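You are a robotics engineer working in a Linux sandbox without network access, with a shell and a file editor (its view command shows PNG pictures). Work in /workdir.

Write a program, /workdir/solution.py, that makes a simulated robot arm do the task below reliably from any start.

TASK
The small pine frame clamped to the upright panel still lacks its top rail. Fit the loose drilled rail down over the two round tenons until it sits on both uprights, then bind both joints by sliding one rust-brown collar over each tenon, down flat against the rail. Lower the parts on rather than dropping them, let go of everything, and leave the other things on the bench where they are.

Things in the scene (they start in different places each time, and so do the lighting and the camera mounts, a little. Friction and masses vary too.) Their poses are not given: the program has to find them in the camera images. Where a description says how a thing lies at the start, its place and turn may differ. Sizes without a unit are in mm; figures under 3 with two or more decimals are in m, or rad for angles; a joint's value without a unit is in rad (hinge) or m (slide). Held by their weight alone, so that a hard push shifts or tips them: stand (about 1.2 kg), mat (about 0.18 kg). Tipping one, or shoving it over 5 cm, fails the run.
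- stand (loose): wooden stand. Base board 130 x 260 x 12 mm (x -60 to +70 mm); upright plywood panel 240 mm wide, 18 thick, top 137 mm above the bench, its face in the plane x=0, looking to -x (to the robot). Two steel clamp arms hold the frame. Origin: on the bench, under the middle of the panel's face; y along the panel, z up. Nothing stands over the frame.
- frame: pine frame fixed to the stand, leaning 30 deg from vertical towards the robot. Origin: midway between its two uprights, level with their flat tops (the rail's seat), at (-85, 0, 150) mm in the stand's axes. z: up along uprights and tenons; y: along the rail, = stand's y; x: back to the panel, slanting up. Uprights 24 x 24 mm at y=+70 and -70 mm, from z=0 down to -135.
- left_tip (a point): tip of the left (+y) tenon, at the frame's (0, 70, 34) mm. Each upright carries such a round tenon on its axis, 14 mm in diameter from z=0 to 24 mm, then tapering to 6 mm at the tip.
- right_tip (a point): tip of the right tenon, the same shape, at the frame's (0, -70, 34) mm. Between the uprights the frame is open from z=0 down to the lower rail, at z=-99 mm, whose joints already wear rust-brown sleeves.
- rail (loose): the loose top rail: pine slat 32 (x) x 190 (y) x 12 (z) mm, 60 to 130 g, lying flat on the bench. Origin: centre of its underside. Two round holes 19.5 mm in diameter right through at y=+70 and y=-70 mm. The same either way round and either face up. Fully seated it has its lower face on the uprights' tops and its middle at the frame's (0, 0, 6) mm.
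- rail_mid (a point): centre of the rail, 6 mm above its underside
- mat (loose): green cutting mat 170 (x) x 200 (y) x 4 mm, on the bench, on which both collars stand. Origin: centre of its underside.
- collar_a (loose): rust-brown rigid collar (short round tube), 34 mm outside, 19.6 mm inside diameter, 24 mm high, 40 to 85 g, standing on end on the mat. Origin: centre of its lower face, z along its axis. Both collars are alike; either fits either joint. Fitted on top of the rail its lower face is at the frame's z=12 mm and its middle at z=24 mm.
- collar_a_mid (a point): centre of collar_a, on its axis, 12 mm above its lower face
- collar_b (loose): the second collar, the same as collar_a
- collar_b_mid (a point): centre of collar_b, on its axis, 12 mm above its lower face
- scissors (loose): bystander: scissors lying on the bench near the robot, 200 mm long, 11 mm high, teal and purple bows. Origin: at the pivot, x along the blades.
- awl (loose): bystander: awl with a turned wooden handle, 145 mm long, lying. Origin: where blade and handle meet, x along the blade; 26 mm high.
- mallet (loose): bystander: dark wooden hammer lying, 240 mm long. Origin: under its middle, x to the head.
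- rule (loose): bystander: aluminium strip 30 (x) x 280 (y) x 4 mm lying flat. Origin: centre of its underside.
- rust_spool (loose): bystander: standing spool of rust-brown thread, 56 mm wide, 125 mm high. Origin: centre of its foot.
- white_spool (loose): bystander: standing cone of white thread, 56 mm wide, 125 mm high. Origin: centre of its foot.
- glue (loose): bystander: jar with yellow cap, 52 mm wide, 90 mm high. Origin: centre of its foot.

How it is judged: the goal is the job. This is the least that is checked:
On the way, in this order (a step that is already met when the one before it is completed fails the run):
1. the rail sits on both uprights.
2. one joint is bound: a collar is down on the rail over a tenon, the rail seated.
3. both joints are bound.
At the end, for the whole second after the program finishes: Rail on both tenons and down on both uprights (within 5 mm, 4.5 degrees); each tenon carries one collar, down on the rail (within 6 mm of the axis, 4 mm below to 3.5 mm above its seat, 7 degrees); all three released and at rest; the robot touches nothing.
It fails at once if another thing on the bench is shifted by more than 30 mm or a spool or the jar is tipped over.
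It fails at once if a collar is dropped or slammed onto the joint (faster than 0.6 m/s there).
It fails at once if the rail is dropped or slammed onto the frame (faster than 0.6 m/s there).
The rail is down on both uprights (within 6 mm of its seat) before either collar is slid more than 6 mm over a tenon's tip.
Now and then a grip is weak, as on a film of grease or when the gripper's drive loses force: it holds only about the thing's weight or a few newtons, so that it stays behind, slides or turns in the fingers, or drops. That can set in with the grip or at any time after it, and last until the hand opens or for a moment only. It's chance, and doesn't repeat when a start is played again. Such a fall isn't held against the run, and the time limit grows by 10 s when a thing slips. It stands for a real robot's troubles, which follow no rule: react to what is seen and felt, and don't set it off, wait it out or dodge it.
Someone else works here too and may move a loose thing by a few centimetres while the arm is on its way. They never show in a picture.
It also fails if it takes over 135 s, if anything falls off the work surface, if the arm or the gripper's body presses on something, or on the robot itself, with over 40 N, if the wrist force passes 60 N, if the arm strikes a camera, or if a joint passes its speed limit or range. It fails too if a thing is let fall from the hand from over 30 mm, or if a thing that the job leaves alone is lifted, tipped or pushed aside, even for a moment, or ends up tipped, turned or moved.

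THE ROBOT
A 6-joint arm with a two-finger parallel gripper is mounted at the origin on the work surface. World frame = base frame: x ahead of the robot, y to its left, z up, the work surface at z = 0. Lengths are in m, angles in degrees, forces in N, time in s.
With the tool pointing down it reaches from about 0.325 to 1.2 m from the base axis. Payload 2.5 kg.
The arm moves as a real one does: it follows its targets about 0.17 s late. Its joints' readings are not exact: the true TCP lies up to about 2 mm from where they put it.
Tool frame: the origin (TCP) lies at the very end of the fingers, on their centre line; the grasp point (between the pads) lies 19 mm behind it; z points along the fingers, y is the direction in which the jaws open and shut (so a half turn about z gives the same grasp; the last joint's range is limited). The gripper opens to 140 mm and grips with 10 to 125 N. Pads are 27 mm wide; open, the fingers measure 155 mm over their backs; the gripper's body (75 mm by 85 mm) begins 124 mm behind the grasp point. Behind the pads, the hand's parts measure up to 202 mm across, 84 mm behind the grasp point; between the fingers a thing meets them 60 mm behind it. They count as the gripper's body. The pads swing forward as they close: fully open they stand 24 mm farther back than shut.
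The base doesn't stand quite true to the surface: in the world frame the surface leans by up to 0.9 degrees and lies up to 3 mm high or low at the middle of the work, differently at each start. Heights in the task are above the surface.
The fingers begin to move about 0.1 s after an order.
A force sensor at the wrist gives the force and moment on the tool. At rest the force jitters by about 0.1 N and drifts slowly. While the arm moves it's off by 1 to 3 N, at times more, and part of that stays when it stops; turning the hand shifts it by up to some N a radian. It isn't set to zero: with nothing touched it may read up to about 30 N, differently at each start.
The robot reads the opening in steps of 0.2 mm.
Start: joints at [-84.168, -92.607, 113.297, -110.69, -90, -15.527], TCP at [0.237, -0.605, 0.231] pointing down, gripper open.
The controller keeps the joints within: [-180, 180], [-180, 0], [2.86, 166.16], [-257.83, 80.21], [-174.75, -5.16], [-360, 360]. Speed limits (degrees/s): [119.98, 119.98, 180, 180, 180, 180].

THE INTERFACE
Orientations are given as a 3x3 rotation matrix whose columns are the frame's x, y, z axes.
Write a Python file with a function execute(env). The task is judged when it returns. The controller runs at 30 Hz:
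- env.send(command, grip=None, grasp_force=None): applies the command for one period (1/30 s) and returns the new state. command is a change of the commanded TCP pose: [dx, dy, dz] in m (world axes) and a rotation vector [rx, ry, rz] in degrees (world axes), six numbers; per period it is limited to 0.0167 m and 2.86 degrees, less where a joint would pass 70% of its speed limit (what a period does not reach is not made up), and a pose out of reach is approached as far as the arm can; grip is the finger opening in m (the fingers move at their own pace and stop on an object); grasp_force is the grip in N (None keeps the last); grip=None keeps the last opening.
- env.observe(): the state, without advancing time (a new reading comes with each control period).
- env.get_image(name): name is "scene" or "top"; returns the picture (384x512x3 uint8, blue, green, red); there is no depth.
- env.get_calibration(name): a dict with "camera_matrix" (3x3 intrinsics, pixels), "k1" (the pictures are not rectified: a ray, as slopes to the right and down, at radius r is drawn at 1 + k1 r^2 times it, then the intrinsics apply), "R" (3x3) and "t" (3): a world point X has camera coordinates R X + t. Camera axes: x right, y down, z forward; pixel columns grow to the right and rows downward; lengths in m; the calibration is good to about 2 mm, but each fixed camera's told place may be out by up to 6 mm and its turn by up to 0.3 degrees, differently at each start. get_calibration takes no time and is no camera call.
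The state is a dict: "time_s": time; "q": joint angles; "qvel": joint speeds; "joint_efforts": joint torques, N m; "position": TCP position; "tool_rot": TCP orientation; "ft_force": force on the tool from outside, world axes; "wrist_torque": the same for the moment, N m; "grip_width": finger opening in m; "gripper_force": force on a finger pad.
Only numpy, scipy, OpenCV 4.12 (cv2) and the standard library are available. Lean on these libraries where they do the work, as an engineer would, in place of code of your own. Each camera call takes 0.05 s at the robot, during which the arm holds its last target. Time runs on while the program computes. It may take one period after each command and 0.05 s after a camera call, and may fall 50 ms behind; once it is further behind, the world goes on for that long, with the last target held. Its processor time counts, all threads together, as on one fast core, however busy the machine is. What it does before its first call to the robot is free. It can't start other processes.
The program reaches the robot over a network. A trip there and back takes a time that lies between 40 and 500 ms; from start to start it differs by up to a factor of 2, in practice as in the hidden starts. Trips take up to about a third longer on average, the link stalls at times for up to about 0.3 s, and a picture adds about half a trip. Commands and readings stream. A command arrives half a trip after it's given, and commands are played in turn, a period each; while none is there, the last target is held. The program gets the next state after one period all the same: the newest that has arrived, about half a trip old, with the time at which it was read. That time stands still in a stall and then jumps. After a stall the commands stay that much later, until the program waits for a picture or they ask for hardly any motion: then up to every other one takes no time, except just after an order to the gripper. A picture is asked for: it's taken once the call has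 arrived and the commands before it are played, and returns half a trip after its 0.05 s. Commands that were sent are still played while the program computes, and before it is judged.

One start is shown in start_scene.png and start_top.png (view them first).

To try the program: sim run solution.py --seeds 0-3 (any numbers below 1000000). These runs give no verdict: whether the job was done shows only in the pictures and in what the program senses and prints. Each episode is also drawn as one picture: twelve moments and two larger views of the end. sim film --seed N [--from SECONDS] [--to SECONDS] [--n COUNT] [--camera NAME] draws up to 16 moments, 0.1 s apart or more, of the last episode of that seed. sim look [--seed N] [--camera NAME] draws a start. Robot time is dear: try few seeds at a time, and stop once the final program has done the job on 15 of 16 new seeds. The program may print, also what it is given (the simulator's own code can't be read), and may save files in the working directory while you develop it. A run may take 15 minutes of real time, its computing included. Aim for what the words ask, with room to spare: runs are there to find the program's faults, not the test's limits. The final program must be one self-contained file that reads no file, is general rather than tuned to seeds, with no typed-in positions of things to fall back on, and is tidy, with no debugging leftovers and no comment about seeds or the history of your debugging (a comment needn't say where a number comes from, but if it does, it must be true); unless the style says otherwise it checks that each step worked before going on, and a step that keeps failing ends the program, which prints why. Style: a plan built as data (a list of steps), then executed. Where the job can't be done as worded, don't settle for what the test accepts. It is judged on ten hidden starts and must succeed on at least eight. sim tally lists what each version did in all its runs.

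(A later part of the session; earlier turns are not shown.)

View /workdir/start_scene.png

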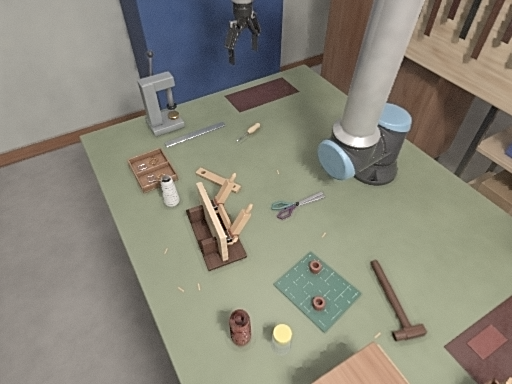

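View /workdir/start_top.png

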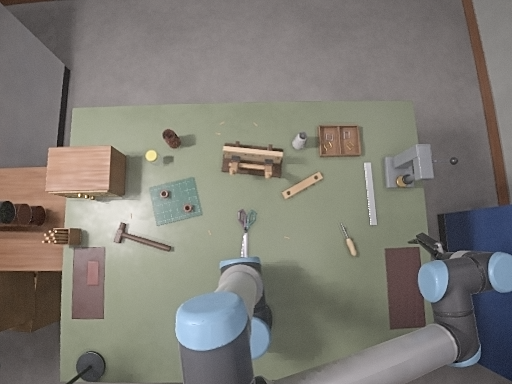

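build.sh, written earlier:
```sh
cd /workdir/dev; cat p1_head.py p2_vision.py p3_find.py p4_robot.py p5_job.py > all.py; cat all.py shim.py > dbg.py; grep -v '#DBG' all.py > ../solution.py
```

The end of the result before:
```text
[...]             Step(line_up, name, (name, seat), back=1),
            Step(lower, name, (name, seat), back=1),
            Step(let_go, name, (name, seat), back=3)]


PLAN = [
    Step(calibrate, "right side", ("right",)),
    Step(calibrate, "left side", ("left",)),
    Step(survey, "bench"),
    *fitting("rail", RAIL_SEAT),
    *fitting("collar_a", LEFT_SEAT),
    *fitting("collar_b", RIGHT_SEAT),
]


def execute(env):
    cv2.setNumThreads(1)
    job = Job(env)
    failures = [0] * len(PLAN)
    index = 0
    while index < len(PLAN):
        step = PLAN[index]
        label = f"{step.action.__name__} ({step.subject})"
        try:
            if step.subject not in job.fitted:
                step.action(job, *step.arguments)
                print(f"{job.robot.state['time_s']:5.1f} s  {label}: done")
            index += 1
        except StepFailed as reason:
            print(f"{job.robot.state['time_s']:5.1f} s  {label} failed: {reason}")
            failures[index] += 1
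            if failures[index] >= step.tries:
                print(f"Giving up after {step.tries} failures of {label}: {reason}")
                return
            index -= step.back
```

```bash
cd /workdir && sh dev/build.sh; awk 'length>100 {print FILENAME": "FNR": "$0}' dev/p*.py | grep -v DBG; grep -n "BENCH\b" dev/p*.py; grep -n "likeness\|\.search(" dev/p*.py; wc -l dev/p*.py solution.py
```

```bash
cd /workdir && sed -n 1,520p solution.py
```

```bash
cd /workdir && sed -n 520,960p solution.py
```

```bash
cd /workdir && sed -n 960,1420p solution.py
```

```text
dev/p2_vision.py: 151:         fitted along the way. `softness` (pixels) blurs the comparison, so that it reaches further."""
dev/p2_vision.py: 210:         self.colours = self.softened((self.PALETTE[drawing.material] * known[..., None]).mean(2))[pick]
dev/p2_vision.py: 450:         look = Look(tool, opening, {name: View(self.lenses[name], picture, links, inv(self.pose(name)))
dev/p3_find.py: 8: FALLEN_MISFIT = {"rail": 0.75, "collar": 1.0}   # as a share of the misfit at rest; less means fallen
dev/p3_find.py: 83:     twists = grid(span(8, 4) * MM, span(8, 4) * MM, np.arange(0, 24, 4) * MM, span(12, 4) * DEG, 0, 0)
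dev/p3_find.py: 84:     fit(scene, look, "rail", "bench", near, near @ nudged_many(np.eye(4), twists), spread(2, 2), ASKEW)
dev/p3_find.py: 112:         near, misfit, at_rest = scene.relative(name, "bench"), scene.misfit(look, name), scene.backup()
dev/p4_robot.py: 84:             return still() and np.abs(twist_between(self.tool, self.target) / spread(0.4, 0.1)).max() < 1
dev/p5_job.py: 85:     for flip, turn, (grasp, cost) in product((np.eye(4), DOWN), TURNS[kind(name)], GRASPS[kind(name)]):
dev/p5_job.py: 102:         u, v = np.clip(scene.lenses["top"].pixels(fingers).round().astype(int), 0, PICTURE_SIZE - 1).T
dev/p5_job.py: 195:             behind = cv2.remap(view.image, pixels[None].astype(np.float32), None, cv2.INTER_LINEAR)[0]
dev/p5_job.py: 242:     """Find a part that has got away: from here if it shows well, else with the arm out of the way."""
dev/p5_job.py: 278:             seen = find_on_bench(scene, look, name, 70 * MM, may_have_fallen=name != "rail" or job.has_slipped)
dev/p5_job.py: 342:     """Hold the part over its seat, and look where the stand is and how the part sits in the hand."""
dev/probe.py: 21:         hold(14);d={n:env.get_image(n) for n in('scene','top')};hold(1);d['state']=C['s'];d['cmd']=C['p'];shots.append(d)
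dev/probe.py: 22:         print(C['s']['time_s'],(C['s']['position']-C['p']).round(5),C['s']['grip_width'],C['s']['q'].round(0),C['s']['ft_force'].round(1))
dev/probe.py: 23:     def save(): pickle.dump(dict(log=log,shots=shots,cal={n:env.get_calibration(n) for n in('scene','top')}),open('/workdir/dev/probe.pkl','wb'))
dev/probe.py: 50:         zc=C['s']['position'][2];print('touch',g,C['s']['grip_width'],C['s']['time_s'],zc,C['p'][2]);hold(12)
dev/p1_head.py:91:BENCH, UNKNOWN = 0, 1
dev/p3_find.py:11:ON_BENCH = {"stand": spread((20, 20, 0.3), (0.1, 0.1, 15)),
dev/p3_find.py:78:    return fit(scene, look, name, "bench", start, trials, steps, ON_BENCH[kind(name)])
dev/p5_job.py:236:        job.scene.place(name, "bench", job.picked_from, ON_BENCH[kind(name)])
dev/p2_vision.py:372:        it returns their likeness and how many whole views' worth of the body is in sight."""
dev/p2_vision.py:381:            likeness, sight = np.stack([np.hstack([pattern.compare(to_camera @ b) for b in batches])
dev/p2_vision.py:383:            return (likeness * sight).sum(0) / (sight.sum(0) + 0.1), sight.sum(0)
dev/p2_vision.py:388:        spacing `steps` (a twist) of the trials, and its likeness."""
dev/p2_vision.py:391:        likeness = score(trials)[0]
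dev/p2_vision.py:393:            best = trials[np.argsort(-likeness)[:leaders]]
dev/p2_vision.py:396:            likeness = score(trials)[0]
dev/p2_vision.py:397:        return trials[likeness.argmax()], likeness.max()
dev/p2_vision.py:399:    def likeness(self, look, name, cameras=None):
dev/p2_vision.py:416:            likeness = self.scorer(look, "hand", [camera])(trials)[0]
dev/p2_vision.py:417:            print('cal', camera, likeness.max().round(2), shifts[likeness.argmax()].round(4))  #DBG
dev/p2_vision.py:418:            if likeness.max() < 0.55:
dev/p2_vision.py:420:            start[self.slot[camera]][:3] = -shifts[likeness.argmax()]
dev/p3_find.py:4:# Least likeness that counts as seeing a thing: in full view, and among the frame or the pads.
dev/p3_find.py:32:def seen_likeness(scene, look, name):
dev/p3_find.py:33:    """A thing's likeness, or 0 if too little of it is in sight."""
dev/p3_find.py:34:    likeness, sight = scene.likeness(look, name)
dev/p3_find.py:35:    print('  find', name, scene.bodies[name].parent, likeness.round(2), sight.round(2), (scene.relative(name,scene.bodies[name].parent)[:3, 3]*1000).round(1).tolist(), (twist_between(np.eye(4),scene.relative(name,scene.bodies[name].parent))[3:]/DEG).round(1).tolist())  #DBG
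dev/p3_find.py:36:    return likeness * (sight >= IN_SIGHT[kind(name)])
dev/p3_find.py:41:    would at `start`, and fit it. Returns its likeness."""
dev/p3_find.py:44:        start = scene.search(look, name, trials, steps)[0]
dev/p3_find.py:48:    return seen_likeness(scene, look, name)
dev/p3_find.py:97:        options.append((scene.misfit(look, name) - scene.likeness(look, name)[0], scene.backup()))
dev/p3_find.py:109:    likeness = fit_on_bench(scene, look, name, radius)
dev/p3_find.py:120:            likeness = seen_likeness(scene, look, name)
dev/p3_find.py:123:    if likeness < LIKELY:
dev/p3_find.py:125:    return likeness >= LIKELY
dev/p3_find.py:133:    as_grasped, firm = scene.likeness(look, name)[0], scene.backup()
dev/p3_find.py:156:    likeness = fit(scene, look, name, "frame", seat, seat @ np.vstack(trials), steps, ON_TENON)
dev/p3_find.py:157:    seen = likeness >= (LIKELY if name == "rail" else LIKELY_IF_SCREENED)
dev/p5_job.py:252:            likeness, sight = scene.likeness(look, name)
dev/p5_job.py:253:            if from_home or (likeness > 0.68 and (sight > 1.6 or is_upright(scene, name))):
dev/p5_job.py:268:        sight = scene.likeness(look, name)[1]
   199 dev/p1_head.py
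   455 dev/p2_vision.py
   162 dev/p3_find.py
   143 dev/p4_robot.py
   453 dev/p5_job.py
    51 dev/probe.py
  1401 solution.py
  2864 total
```

```text
"""Fit the top rail of a leaning pine frame and bind both joints with collars.

Things are found by comparing drawings of their models with the two camera pictures. One
Kalman filter holds their poses, the lean of the bench and the errors of the cameras, which
are measured on the robot's own finger pads. The job is the list PLAN at the end of the file.
Lengths are in m and angles in rad unless marked otherwise. Poses are 4x4 matrices.
"""
from collections import deque
from collections.abc import Callable
from dataclasses import dataclass, field, replace
from itertools import combinations, product

import cv2
import numpy as np
from numpy.linalg import inv, norm
from scipy.ndimage import uniform_filter1d
from scipy.spatial import ConvexHull
from scipy.spatial.transform import Rotation

MM = 1e-3
DEG = np.pi / 180
X, Y, Z = np.eye(3)


class StepFailed(Exception):
    """A step did not have the effect it should have had."""


# ---------------------------------------------------------------- poses

def pose(position=(0, 0, 0), turn=(0, 0, 0)):
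    """Pose from a position and a rotation vector."""
    result = np.eye(4)
    result[:3, :3] = cv2.Rodrigues(np.array(turn, float))[0]
    result[:3, 3] = position
    return result


def pose_from(rotation, position):
    result = np.eye(4)
    result[:3, :3], result[:3, 3] = rotation, position
    return result


def nudged(start, twist):
    """`start` shifted by twist[:3] and turned about its origin by twist[3:], in outer axes."""
    return pose_from(pose(turn=twist[3:])[:3, :3] @ start[:3, :3], start[:3, 3] + twist[:3])


def nudged_many(start, twists):
    result = np.tile(start, (len(twists), 1, 1))
    result[:, :3, :3] = Rotation.from_rotvec(twists[:, 3:]).as_matrix() @ start[:3, :3]
    result[:, :3, 3] += twists[:, :3]
    return result


def twist_between(start, end):
    turn = Rotation.from_matrix(end[:3, :3] @ start[:3, :3].T).as_rotvec()
    return np.r_[end[:3, 3] - start[:3, 3], turn]


def moved(start, shift):
    return pose(shift) @ start


def carried(by, points):
    return points @ by[:3, :3].T + by[:3, 3]


def spread(millimetres, degrees):
    """Six standard deviations of a pose."""
    return np.r_[np.broadcast_to(millimetres, 3) * MM, np.broadcast_to(degrees, 3) * DEG]


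def grid(*axes):
    """All combinations of the given values, one per row."""
    return np.stack(np.meshgrid(*axes, indexing="ij"), -1).reshape(-1, len(axes)).astype(float)


def span(limit, step):
    return np.arange(-int(limit / step), int(limit / step) + 1) * step


# ---------------------------------------------------------------- models

# Rough brightness and redness (Y and Cr) of each material; only the coarse search uses them.
COLOURS = {"bench": (135, 125), "unknown": (90, 132), "pine": (170, 146), "plywood": (170, 141),
           "dark wood": (70, 138), "slat": (175, 146), "hole": (75, 144), "rust": (100, 146),
           "bore": (50, 146), "pad": (48, 128)}
MATERIALS = list(COLOURS)
BENCH, UNKNOWN = 0, 1
BORE_RADIUS = 9.8 * MM


class Solid:
    """Convex hull of some points (in mm), perhaps drilled along z at the given y."""

    def __init__(self, material, points, at=np.eye(4), bores=(), lining="bore"):
        self.material, self.lining = MATERIALS.index(material), MATERIALS.index(lining)
        self.points = carried(at, np.array(points) * MM)
        self.planes = np.unique(ConvexHull(self.points).equations.round(6), axis=0)
        self.bores = [np.array([0, y * MM]) for y in bores]


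def rings(*radius_and_height, sides=16):
    angles = np.arange(sides) * 2 * np.pi / sides
    return [(r * np.cos(a), r * np.sin(a), z) for r, z in radius_and_height for a in angles]


FRAME = pose((-85 * MM, 0, 150 * MM), -30 * DEG * Y)   # in the stand's axes
TENON_Y = {"left": 70 * MM, "right": -70 * MM}
TENON_LENGTH = 34 * MM


def stand_model():
    solids = [Solid("dark wood", grid((-60, 70), (-130, 130), (0, 12))),
              Solid("plywood", grid((0, 18), (-120, 120), (12, 137))),
              Solid("unknown", grid((-14, 14), (-98, 98), (-122, -90)), FRAME)]
    for y in TENON_Y.values():
        joint = FRAME @ pose(y * Y)
        solids += [Solid("pine", grid((-12, 12), (-12, 12), (-135, 0)), joint),
                   Solid("pine", rings((7, 0), (7, 24), (3, 34), sides=12), joint),
                   Solid("unknown", grid((-36, 0), (-19, 19), (45, 72)), pose(y * Y)),
                   Solid("unknown", grid((18, 68), (-16, 10) if y > 0 else (-10, 16), (12, 76)),
                         pose(y * Y))]
    return solids


STAND = stand_model()
# The origins of the rail and of a collar are at their centres.
RAIL = [Solid("slat", grid((-16, 16), (-95, 95), (-6, 6)), bores=(-70, 70), lining="hole")]
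COLLAR = [Solid("rust", rings((16.8, -11.8), (16.8, 11.8), sides=20), bores=(0,))]


def pad_setback(opening):
    """How far behind the TCP the pads end: they swing on 100 mm links, 24 mm in all."""
    return 0.1 * (1 - np.sqrt(1 - (opening / 0.2 - 0.049) ** 2))


def hand_model(opening):
    """The two pads, as slim as they look in the pictures, and, as shapes that merely hide
    things, their links and the body."""
    gap, back = opening / 2 / MM, pad_setback(opening) / MM
    solids = [Solid("unknown", rings((38, -145), (47, -240), (47, -290), sides=10))]
    for side in (1, -1):
        outline = [(gap - 1, -60 - back), (gap + 14, -56 - back), (gap + 36, -72 - back),
                   (68 + 0.4 * gap, -160), (62, -195), (8, -150)]
        solids += [Solid("pad", grid((-12.6, 12.6), side * (gap + np.array([0.7, 6.8])),
                                     (-65 - back, -0.7 - back))),
                   Solid("pad", grid((-7, 7), side * (gap + np.array([6, 11])),
                                     (-65 - back, -33 - back))),
                   Solid("unknown", [(x, side * y, z) for x in (-19, 19) for y, z in outline])]
    return solids


# ---------------------------------------------------------------- kinematics

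SHOULDER_HEIGHT, UPPER_ARM, FOREARM = 0.1807, 0.6127, 0.57155
WRIST_OFFSET, WRIST_LINK, TOOL_LENGTH = 0.17415, 0.11985, 0.35985
JOINT_RANGE = np.array([[-180, 180], [-180, 0], [2.86, 166.16], [-257.83, 80.21],
                        [-174.75, -5.16], [-360, 360]]) * DEG
JOINT_SPEED = np.array([120, 120, 180, 180, 180, 180]) * DEG


def arm_posture(tools):
    """Joint angles for a stack of tool poses (NaN if out of reach), and the arm's links
    as (one end, other end, radius)."""
    tool_x, tool_z, tcp = tools[:, :3, 0], tools[:, :3, 2], tools[:, :3, 3]
    wrist = tcp - TOOL_LENGTH * tool_z
    with np.errstate(invalid="ignore"):
        q1 = (np.arctan2(wrist[:, 1], wrist[:, 0])
              - np.arcsin(WRIST_OFFSET / norm(wrist[:, :2], axis=1)))
        ahead = np.c_[np.cos(q1), np.sin(q1), 0 * q1]
        left = np.cross(Z, ahead)
        link = np.cross(tool_z, left)
        link /= norm(link, axis=1, keepdims=True)
        corner = wrist - WRIST_LINK * link
        reach, rise = np.vecdot(corner, ahead), corner[:, 2] - SHOULDER_HEIGHT
        q3 = np.arccos((reach ** 2 + rise ** 2 - UPPER_ARM ** 2 - FOREARM ** 2)
                       / (2 * UPPER_ARM * FOREARM))
    q2 = -np.arctan2(rise, reach) - np.arctan2(FOREARM * np.sin(q3),
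                                               UPPER_ARM + FOREARM * np.cos(q3))
    q4 = -np.pi / 2 - np.arctan2(link[:, 2], np.vecdot(link, ahead)) - q2 - q3
    q5 = -np.arccos(np.vecdot(tool_z, left))
    q6 = np.arctan2(-np.vecdot(tools[:, :3, 1], link), np.vecdot(tool_x, link))
    shoulder = SHOULDER_HEIGHT * Z + 0 * left
    elbow = shoulder + UPPER_ARM * (np.cos(q2)[:, None] * ahead - np.sin(q2)[:, None] * Z)
    forearm_end = corner - (WRIST_OFFSET - 0.039) * left
    links = [(tcp - 0.3 * tool_z, wrist - 0.04 * tool_z, 0.048),
             (wrist, corner - 0.06 * link, 0.052),
             (corner, forearm_end - 0.06 * left, 0.06),
             (forearm_end, elbow + 0.039 * left, 0.055),
             (elbow - 0.03 * left, elbow + 0.25 * left, 0.075),
             (elbow + 0.176 * left, shoulder + 0.176 * left, 0.065),
             (shoulder - 0.07 * left, shoulder + 0.25 * left, 0.09),
             (0 * shoulder, shoulder, 0.095)]
    return np.c_[q1, q2, q3, q4, q5, q6], links


# ---------------------------------------------------------------- pictures

CAMERAS = ("scene", "top")
PICTURE_SIZE = np.array([512, 384])
SUBPIXELS = np.array([(i + 0.5, 2 * i % 5 + 0.5) for i in range(5)]) / 5 - 0.5
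CHANNEL_BLUR = (0.75, 1.45)     # pixels; the pictures' colour is softer than their brightness
# Weights of the channels in the coarse search. Redness is proof against shadows, but the pads
# are grey.
WOOD_WEIGHTS, PAD_WEIGHTS = np.float32([0.45, 5]), np.float32([1, 5])
CHANNEL_NOISE = (14.0, 2.0)     # how far a pixel may differ from the fitted drawing


def blur(image, sigma):
    return cv2.GaussianBlur(image, (0, 0), sigma).reshape(image.shape)


def filled(values, known, sigma):
    """`values` continued smoothly outwards from the pixels that are `known`."""
    known = known.astype(np.float32)[..., None]
    sums = np.dstack([values * known, known]).astype(np.float32)
    sums = blur(sums, sigma) + 1e-3 * blur(sums, 3 * sigma)
    return sums[..., :-1] / (sums[..., -1:] + 1e-12)


def ridge_fit(rows, values, weight=1.0):
    """Weighted least squares that tolerates dependent columns."""
    weighted = rows.T.astype(float) * weight
    return np.linalg.solve(weighted @ rows + 1e-2 * np.eye(rows.shape[1]), weighted @ values)


def grown(mask, pixels):
    disc = cv2.getStructuringElement(cv2.MORPH_ELLIPSE, (2 * pixels + 1,) * 2)
    return cv2.dilate(mask.astype(np.uint8), disc) > 0


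class Lens:
    """Maps between camera coordinates and pixels."""

    def __init__(self, calibration):
        matrix, self.k1 = np.array(calibration["camera_matrix"]), float(calibration["k1"])
        self.focal, self.centre = np.diag(matrix)[:2], matrix[:2, 2]

    def pixels(self, points):
        u, v = points[..., 0] / points[..., 2], points[..., 1] / points[..., 2]
        stretch = 1 + self.k1 * (u * u + v * v)
        return np.stack([u * stretch, v * stretch], -1) * self.focal + self.centre

    def rays(self, pixels):
        drawn = slopes = ((pixels - self.centre) / self.focal).astype(np.float32)
        for _ in range(3):
            slopes = drawn / (1 + self.k1 * (slopes[..., :1] ** 2 + slopes[..., 1:] ** 2))
        return np.concatenate([slopes, np.ones_like(slopes[..., :1])], -1)

    def window(self, points, margin):
        """Corners of the part of the picture that holds the points."""
        pixels = self.pixels(points)
        return (np.clip(np.floor(pixels.min(0) - margin), 0, PICTURE_SIZE).astype(int),
                np.clip(np.ceil(pixels.max(0) + margin + 1), 0, PICTURE_SIZE).astype(int))


class Drawing:
    """Ray-cast drawing of solids in a window of a picture, with several rays per pixel."""

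    def __init__(self, lens, low, high, subpixels=SUBPIXELS):
        self.lens, self.low, self.high = lens, low, high
        self.window = np.s_[low[1]:high[1], low[0]:high[0]]
        self.rays = lens.rays(np.mgrid[self.window].transpose(1, 2, 0)[:, :, None, ::-1]
                              + subpixels)
        self.nearness = np.zeros(self.rays.shape[:3], np.float32)   # 1 / depth
        self.material = np.zeros(self.rays.shape[:3], int)
        self.normal = np.zeros_like(self.rays)

    def add(self, solids, at):
        """Draw solids at a pose in camera axes. Returns how near they are along each ray."""
        own = np.zeros_like(self.nearness)
        eye = inv(at)[:3, 3]
        for solid in solids:
            low, high = self.lens.window(carried(at, solid.points), 1)
            low, high = np.maximum(low, self.low) - self.low, np.minimum(high, self.high) - self.low
            if (high <= low).any():
                continue
            part = np.s_[low[1]:high[1], low[0]:high[0]]
            rays = self.rays[part].reshape(-1, 3) @ at[:3, :3].astype(np.float32)
            normals = solid.planes[:, :3]
            distance = normals @ eye + solid.planes[:, 3]
            front = distance > 0
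            nearness = (-normals / distance[:, None]).astype(np.float32) @ rays.T
            enter = nearness[front].min(0)
            hit = np.flatnonzero(enter > np.maximum(nearness[~front].max(0), 0))
            normal = normals[front][nearness[:, hit][front].argmin(0)]
            material = np.full(len(hit), solid.material)
            for bore in solid.bores:
                radial = (eye + rays[hit] / enter[hit, None])[:, :2] - bore
                inside = norm(radial, axis=1) < BORE_RADIUS
                material[inside] = solid.lining
                normal[inside] = np.pad(radial[inside] / BORE_RADIUS, ((0, 0), (0, 1)))
            index = np.unravel_index(hit, own[part].shape)
            own[part][index] = np.maximum(own[part][index], enter[hit])
            seen = enter[hit] > self.nearness[part][index]
            index = tuple(i[seen] for i in index)
            self.nearness[part][index] = enter[hit][seen]
            self.material[part][index] = material[seen]
            self.normal[part][index] = normal[seen] @ at[:3, :3].T
        return own

    def surface(self, nearness):
        """For each pixel, a point in camera axes as deep as the closest drawn pixels."""
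        nearest = nearness.max(2)
        smooth = filled(nearest[..., None], nearest > 0, 1.0)
        return self.rays.mean(2) / np.maximum(smooth, 0.1)

    def shading_terms(self):
        """Per pixel: the share of each material, and that share times the surface normal."""
        terms = []
        for material in np.unique(self.material[self.material > UNKNOWN]):
            share = (self.material == material) / np.float32(self.material.shape[2])
            terms += [share.sum(2), (share[:, :, None, :] @ self.normal)[:, :, 0]]
        return np.dstack(terms).astype(np.float32)


class View:
    """One picture as brightness and redness, and the pixels that the arm covers in it."""

    def __init__(self, lens, picture, links, world_to_camera):
        self.lens = lens
        self.image = cv2.cvtColor(picture, cv2.COLOR_BGR2YCrCb)[..., :2].astype(np.float32)
        self.image[..., 0] = blur(self.image[..., 0].copy(), 0.65)
        self.soft = blur(self.image, 0.8)
        arm = np.zeros(picture.shape[:2], np.uint8)
        for one, other, radius in links:
            centres = carried(world_to_camera, np.linspace(one[0], other[0], 12))
            for centre in centres[norm(centres[:, :2], axis=1) < 1.2 * centres[:, 2]]:
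                size = lens.focal[0] * radius * norm(centre) / centre[2] ** 2
                cv2.circle(arm, lens.pixels(centre).astype(int), int(size) + 3, 1, -1)
        self.arm = arm > 0

    def draw(self, solids, at, others):
        """Drawing of a window round the solids with the other things in it, and the solids'
        own nearness along each ray. None if they are outside the picture."""
        low, high = self.lens.window(carried(at, np.vstack([s.points for s in solids])), 7)
        if (high - low).min() < 10:
            return None, None
        drawing = Drawing(self.lens, low, high)
        for other in others:
            drawing.add(*other)
        return drawing, drawing.add(solids, at)

    def align(self, solids, at, others, softness):
        """Normal equations (6x6, 6) for the twist, in camera axes, that brings the drawing
        of the solids onto the picture, and the pixels' errors in brightness. The colours are
        fitted along the way. `softness` (pixels) blurs the comparison, so that it reaches further."""
        hessian, gradient, errors = np.zeros((6, 6)), np.zeros(6), [[], []]
        drawing, own = self.draw(solids, at, others)
        if drawing is None:
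            return hessian, gradient, errors[0]
        known = drawing.material != UNKNOWN
        shown = ((own >= drawing.nearness) & (own > 0) & known).any(2)
        hidden = ((own < drawing.nearness) & (own > 0)).any(2)
        clear = ~grown(~known.all(2) | self.arm[drawing.window], 1)
        use = clear & grown(shown, 2) & ~grown(hidden, 1)
        if (use & shown).sum() < 15:
            return hessian, gradient, errors[0]
        points = drawing.surface(own)[use]
        zoom = self.lens.focal[0] / points[:, 2:]
        flows = []
        for axis in (0, 1):
            shift = zoom * (np.eye(3)[axis] - points[:, axis:axis + 1] / points[:, 2:] * Z)
            flows.append(np.c_[shift, np.cross(points - at[:3, 3], shift)])
        terms = drawing.shading_terms()
        empty = (drawing.material <= UNKNOWN).mean(2, dtype=np.float32)
        for channel, (sigma, noise) in enumerate(zip(CHANNEL_BLUR, CHANNEL_NOISE)):
            seen = self.image[drawing.window][..., channel]
            basis, share = blur(terms, sigma), blur(empty, sigma)
            behind = filled(seen[..., None], clear & (share > 0.95), 1.3)[..., 0]
            rest = seen - share * behind
            painted = basis @ ridge_fit(basis[clear], rest[clear])
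            slopes = np.gradient(painted) + behind * np.array(np.gradient(share))
            layers = np.dstack([rest - painted, *slopes, basis]) / noise
            if softness:
                layers = blur(layers * clear[..., None], softness)
            error, down, right = layers[use][:, :3].T
            change = -(right[:, None] * flows[0] + down[:, None] * flows[1])
            weight = 1 / (1 + (error / (1 + 2 * softness)) ** 2)
            # Only that part of a change counts which other colours could not make as well.
            tints = layers[use][:, 3:] * noise
            change -= tints @ ridge_fit(tints, change, weight)
            weighted = change.T * weight / (2 * sigma) ** 2
            hessian += weighted @ change
            gradient += weighted @ error
            errors[channel] = error
        return hessian, gradient, errors[0]


class Pattern:
    """Points on and round a thing, with the colours expected there, to rate trial poses."""
    PALETTE = np.array(list(COLOURS.values()), np.float32)
    POINTS = 160

    def __init__(self, view, weights, backdrop, solids, at, others):
        self.lens, self.weights = view.lens, weights
        self.points = np.zeros((0, 3), np.float32)
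        drawing, own = view.draw(solids, at, ())
        if drawing is None or not (drawing.material > UNKNOWN).any():
            return
        known = drawing.material > UNKNOWN
        use = grown(known.any(2), 3) & ~grown((drawing.material == UNKNOWN).any(2), 2)
        pick = tuple(np.random.default_rng(0).permutation(np.argwhere(use))[:self.POINTS].T)
        self.points = carried(inv(at), drawing.surface(own)[pick]).astype(np.float32)
        self.share = self.softened(np.dstack([known.mean(2)] * 2))[pick]
        self.colours = self.softened((self.PALETTE[drawing.material] * known[..., None]).mean(2))[pick]

        # What the picture would show without the thing, and how near that is.
        self.cover = view.arm * np.float32(10)
        backdrop = backdrop.copy()
        for other_solids, other_at in others:
            points = carried(other_at, np.vstack([s.points for s in other_solids]))
            low, high = self.lens.window(points, 3)
            if (high <= low).any():
                continue
            other = Drawing(self.lens, low, high, np.zeros((1, 2)))
            nearness, material = other.add(other_solids, other_at)[..., 0], other.material[..., 0]
            nearer = nearness > self.cover[other.window]
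            self.cover[other.window][nearer] = np.where(material == UNKNOWN, 10, nearness)[nearer]
            share = self.softened(np.dstack([nearer] * 2))
            backdrop[other.window] *= 1 - share
            backdrop[other.window] += self.softened(self.PALETTE[material] * nearer[..., None])
        self.layers = np.dstack([view.soft, backdrop])

    @staticmethod
    def softened(image):
        return np.dstack([blur(image[..., c].astype(np.float32), sigma + 0.3)
                          for c, sigma in enumerate(CHANNEL_BLUR)])

    def compare(self, poses):
        """For poses in camera axes: how alike (up to 1) the changes from the backdrop are that
        are seen and that the thing would make, and the share of the points in sight."""
        if not len(self.points):
            return np.zeros((2, len(poses)))
        poses = poses.astype(np.float32)
        points = self.points @ poses[:, :3, :3].transpose(0, 2, 1) + poses[:, None, :3, 3]
        pixels = self.lens.pixels(points).astype(np.float32)
        cover = cv2.remap(self.cover, pixels, None, cv2.INTER_NEAREST, borderValue=10)
        visible = (cover * points[..., 2] < 1).astype(np.float32)[:, None]
        count = visible.sum(2) + 1e-3
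        layers = cv2.remap(self.layers, pixels, None, cv2.INTER_LINEAR)
        seen = (layers[..., :2] - layers[..., 2:]) * self.weights
        wanted = (self.colours - self.share * layers[..., 2:]) * self.weights
        seen -= visible @ seen / count[..., None]
        wanted -= visible @ wanted / count[..., None]
        agreement = (visible @ (2 * seen * wanted)).sum((1, 2))
        energy = (visible @ (seen ** 2 + wanted ** 2)).sum((1, 2)) + 100 * count[:, 0]
        return agreement / energy, count[:, 0] / len(self.points)


@dataclass
class Look:
    """Pictures taken with the arm at rest."""
    tool: np.ndarray
    opening: float
    views: dict


# ---------------------------------------------------------------- estimate of the scene

@dataclass
class Body:
    solids: list = field(default_factory=list)
    parent: str = None
    anchor: np.ndarray = None   # pose in the parent, but for the filter's twist; None if not known


class Scene:
    """Poses of cameras, bench, hand and things: a twist each, in one iterated Kalman filter."""

    def __init__(self, calibrations):
        self.bodies = {name: Body() for name in (*CAMERAS, "bench", "frame", "hand")}
        self.bodies.update(stand=Body(STAND), rail=Body(RAIL),
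                           collar_a=Body(COLLAR), collar_b=Body(COLLAR))
        self.slot = {name: slice(6 * i, 6 * i + 6) for i, name in enumerate(self.bodies)}
        self.mean = np.zeros(6 * len(self.bodies))
        self.covariance = np.eye(len(self.mean))
        self.lenses = {name: Lens(told) for name, told in calibrations.items()}
        plain = np.full((*PICTURE_SIZE[::-1], 2), COLOURS["bench"], np.float32)
        self.backdrops = {name: plain for name in CAMERAS}
        for name, told in calibrations.items():
            self.place(name, None, inv(pose_from(told["R"], told["t"])), spread(4, 0.2))
        self.place("bench", None, np.eye(4), spread((0.01, 0.01, 5), (0.5, 0.5, 0.001)))
        self.place("frame", "stand", FRAME, spread(0.01, 0.001))

    def pose(self, name):
        if name is None:
            return np.eye(4)
        body = self.bodies[name]
        return self.pose(body.parent) @ nudged(body.anchor, self.mean[self.slot[name]])

    def relative(self, name, to):
        return inv(self.pose(to)) @ self.pose(name)

    def place(self, name, parent, anchor, deviations):
        """Forget where a body was and put it at `anchor` in `parent`."""
        body, slot = self.bodies[name], self.slot[name]
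        body.parent, body.anchor = parent, anchor
        self.mean[slot] = self.covariance[slot] = self.covariance[:, slot] = 0
        self.covariance[slot, slot] = np.diag(deviations ** 2)

    def backup(self):
        return (self.mean.copy(), self.covariance.copy(),
                {name: replace(body) for name, body in self.bodies.items()})

    def restore(self, backup):
        mean, covariance, bodies = backup
        self.mean, self.covariance = mean.copy(), covariance.copy()
        self.bodies = {name: replace(body) for name, body in bodies.items()}

    def forget(self, name):
        self.bodies[name].anchor = None

    def knows(self, name):
        return self.bodies[name].anchor is not None

    def pose_hand(self, look):
```

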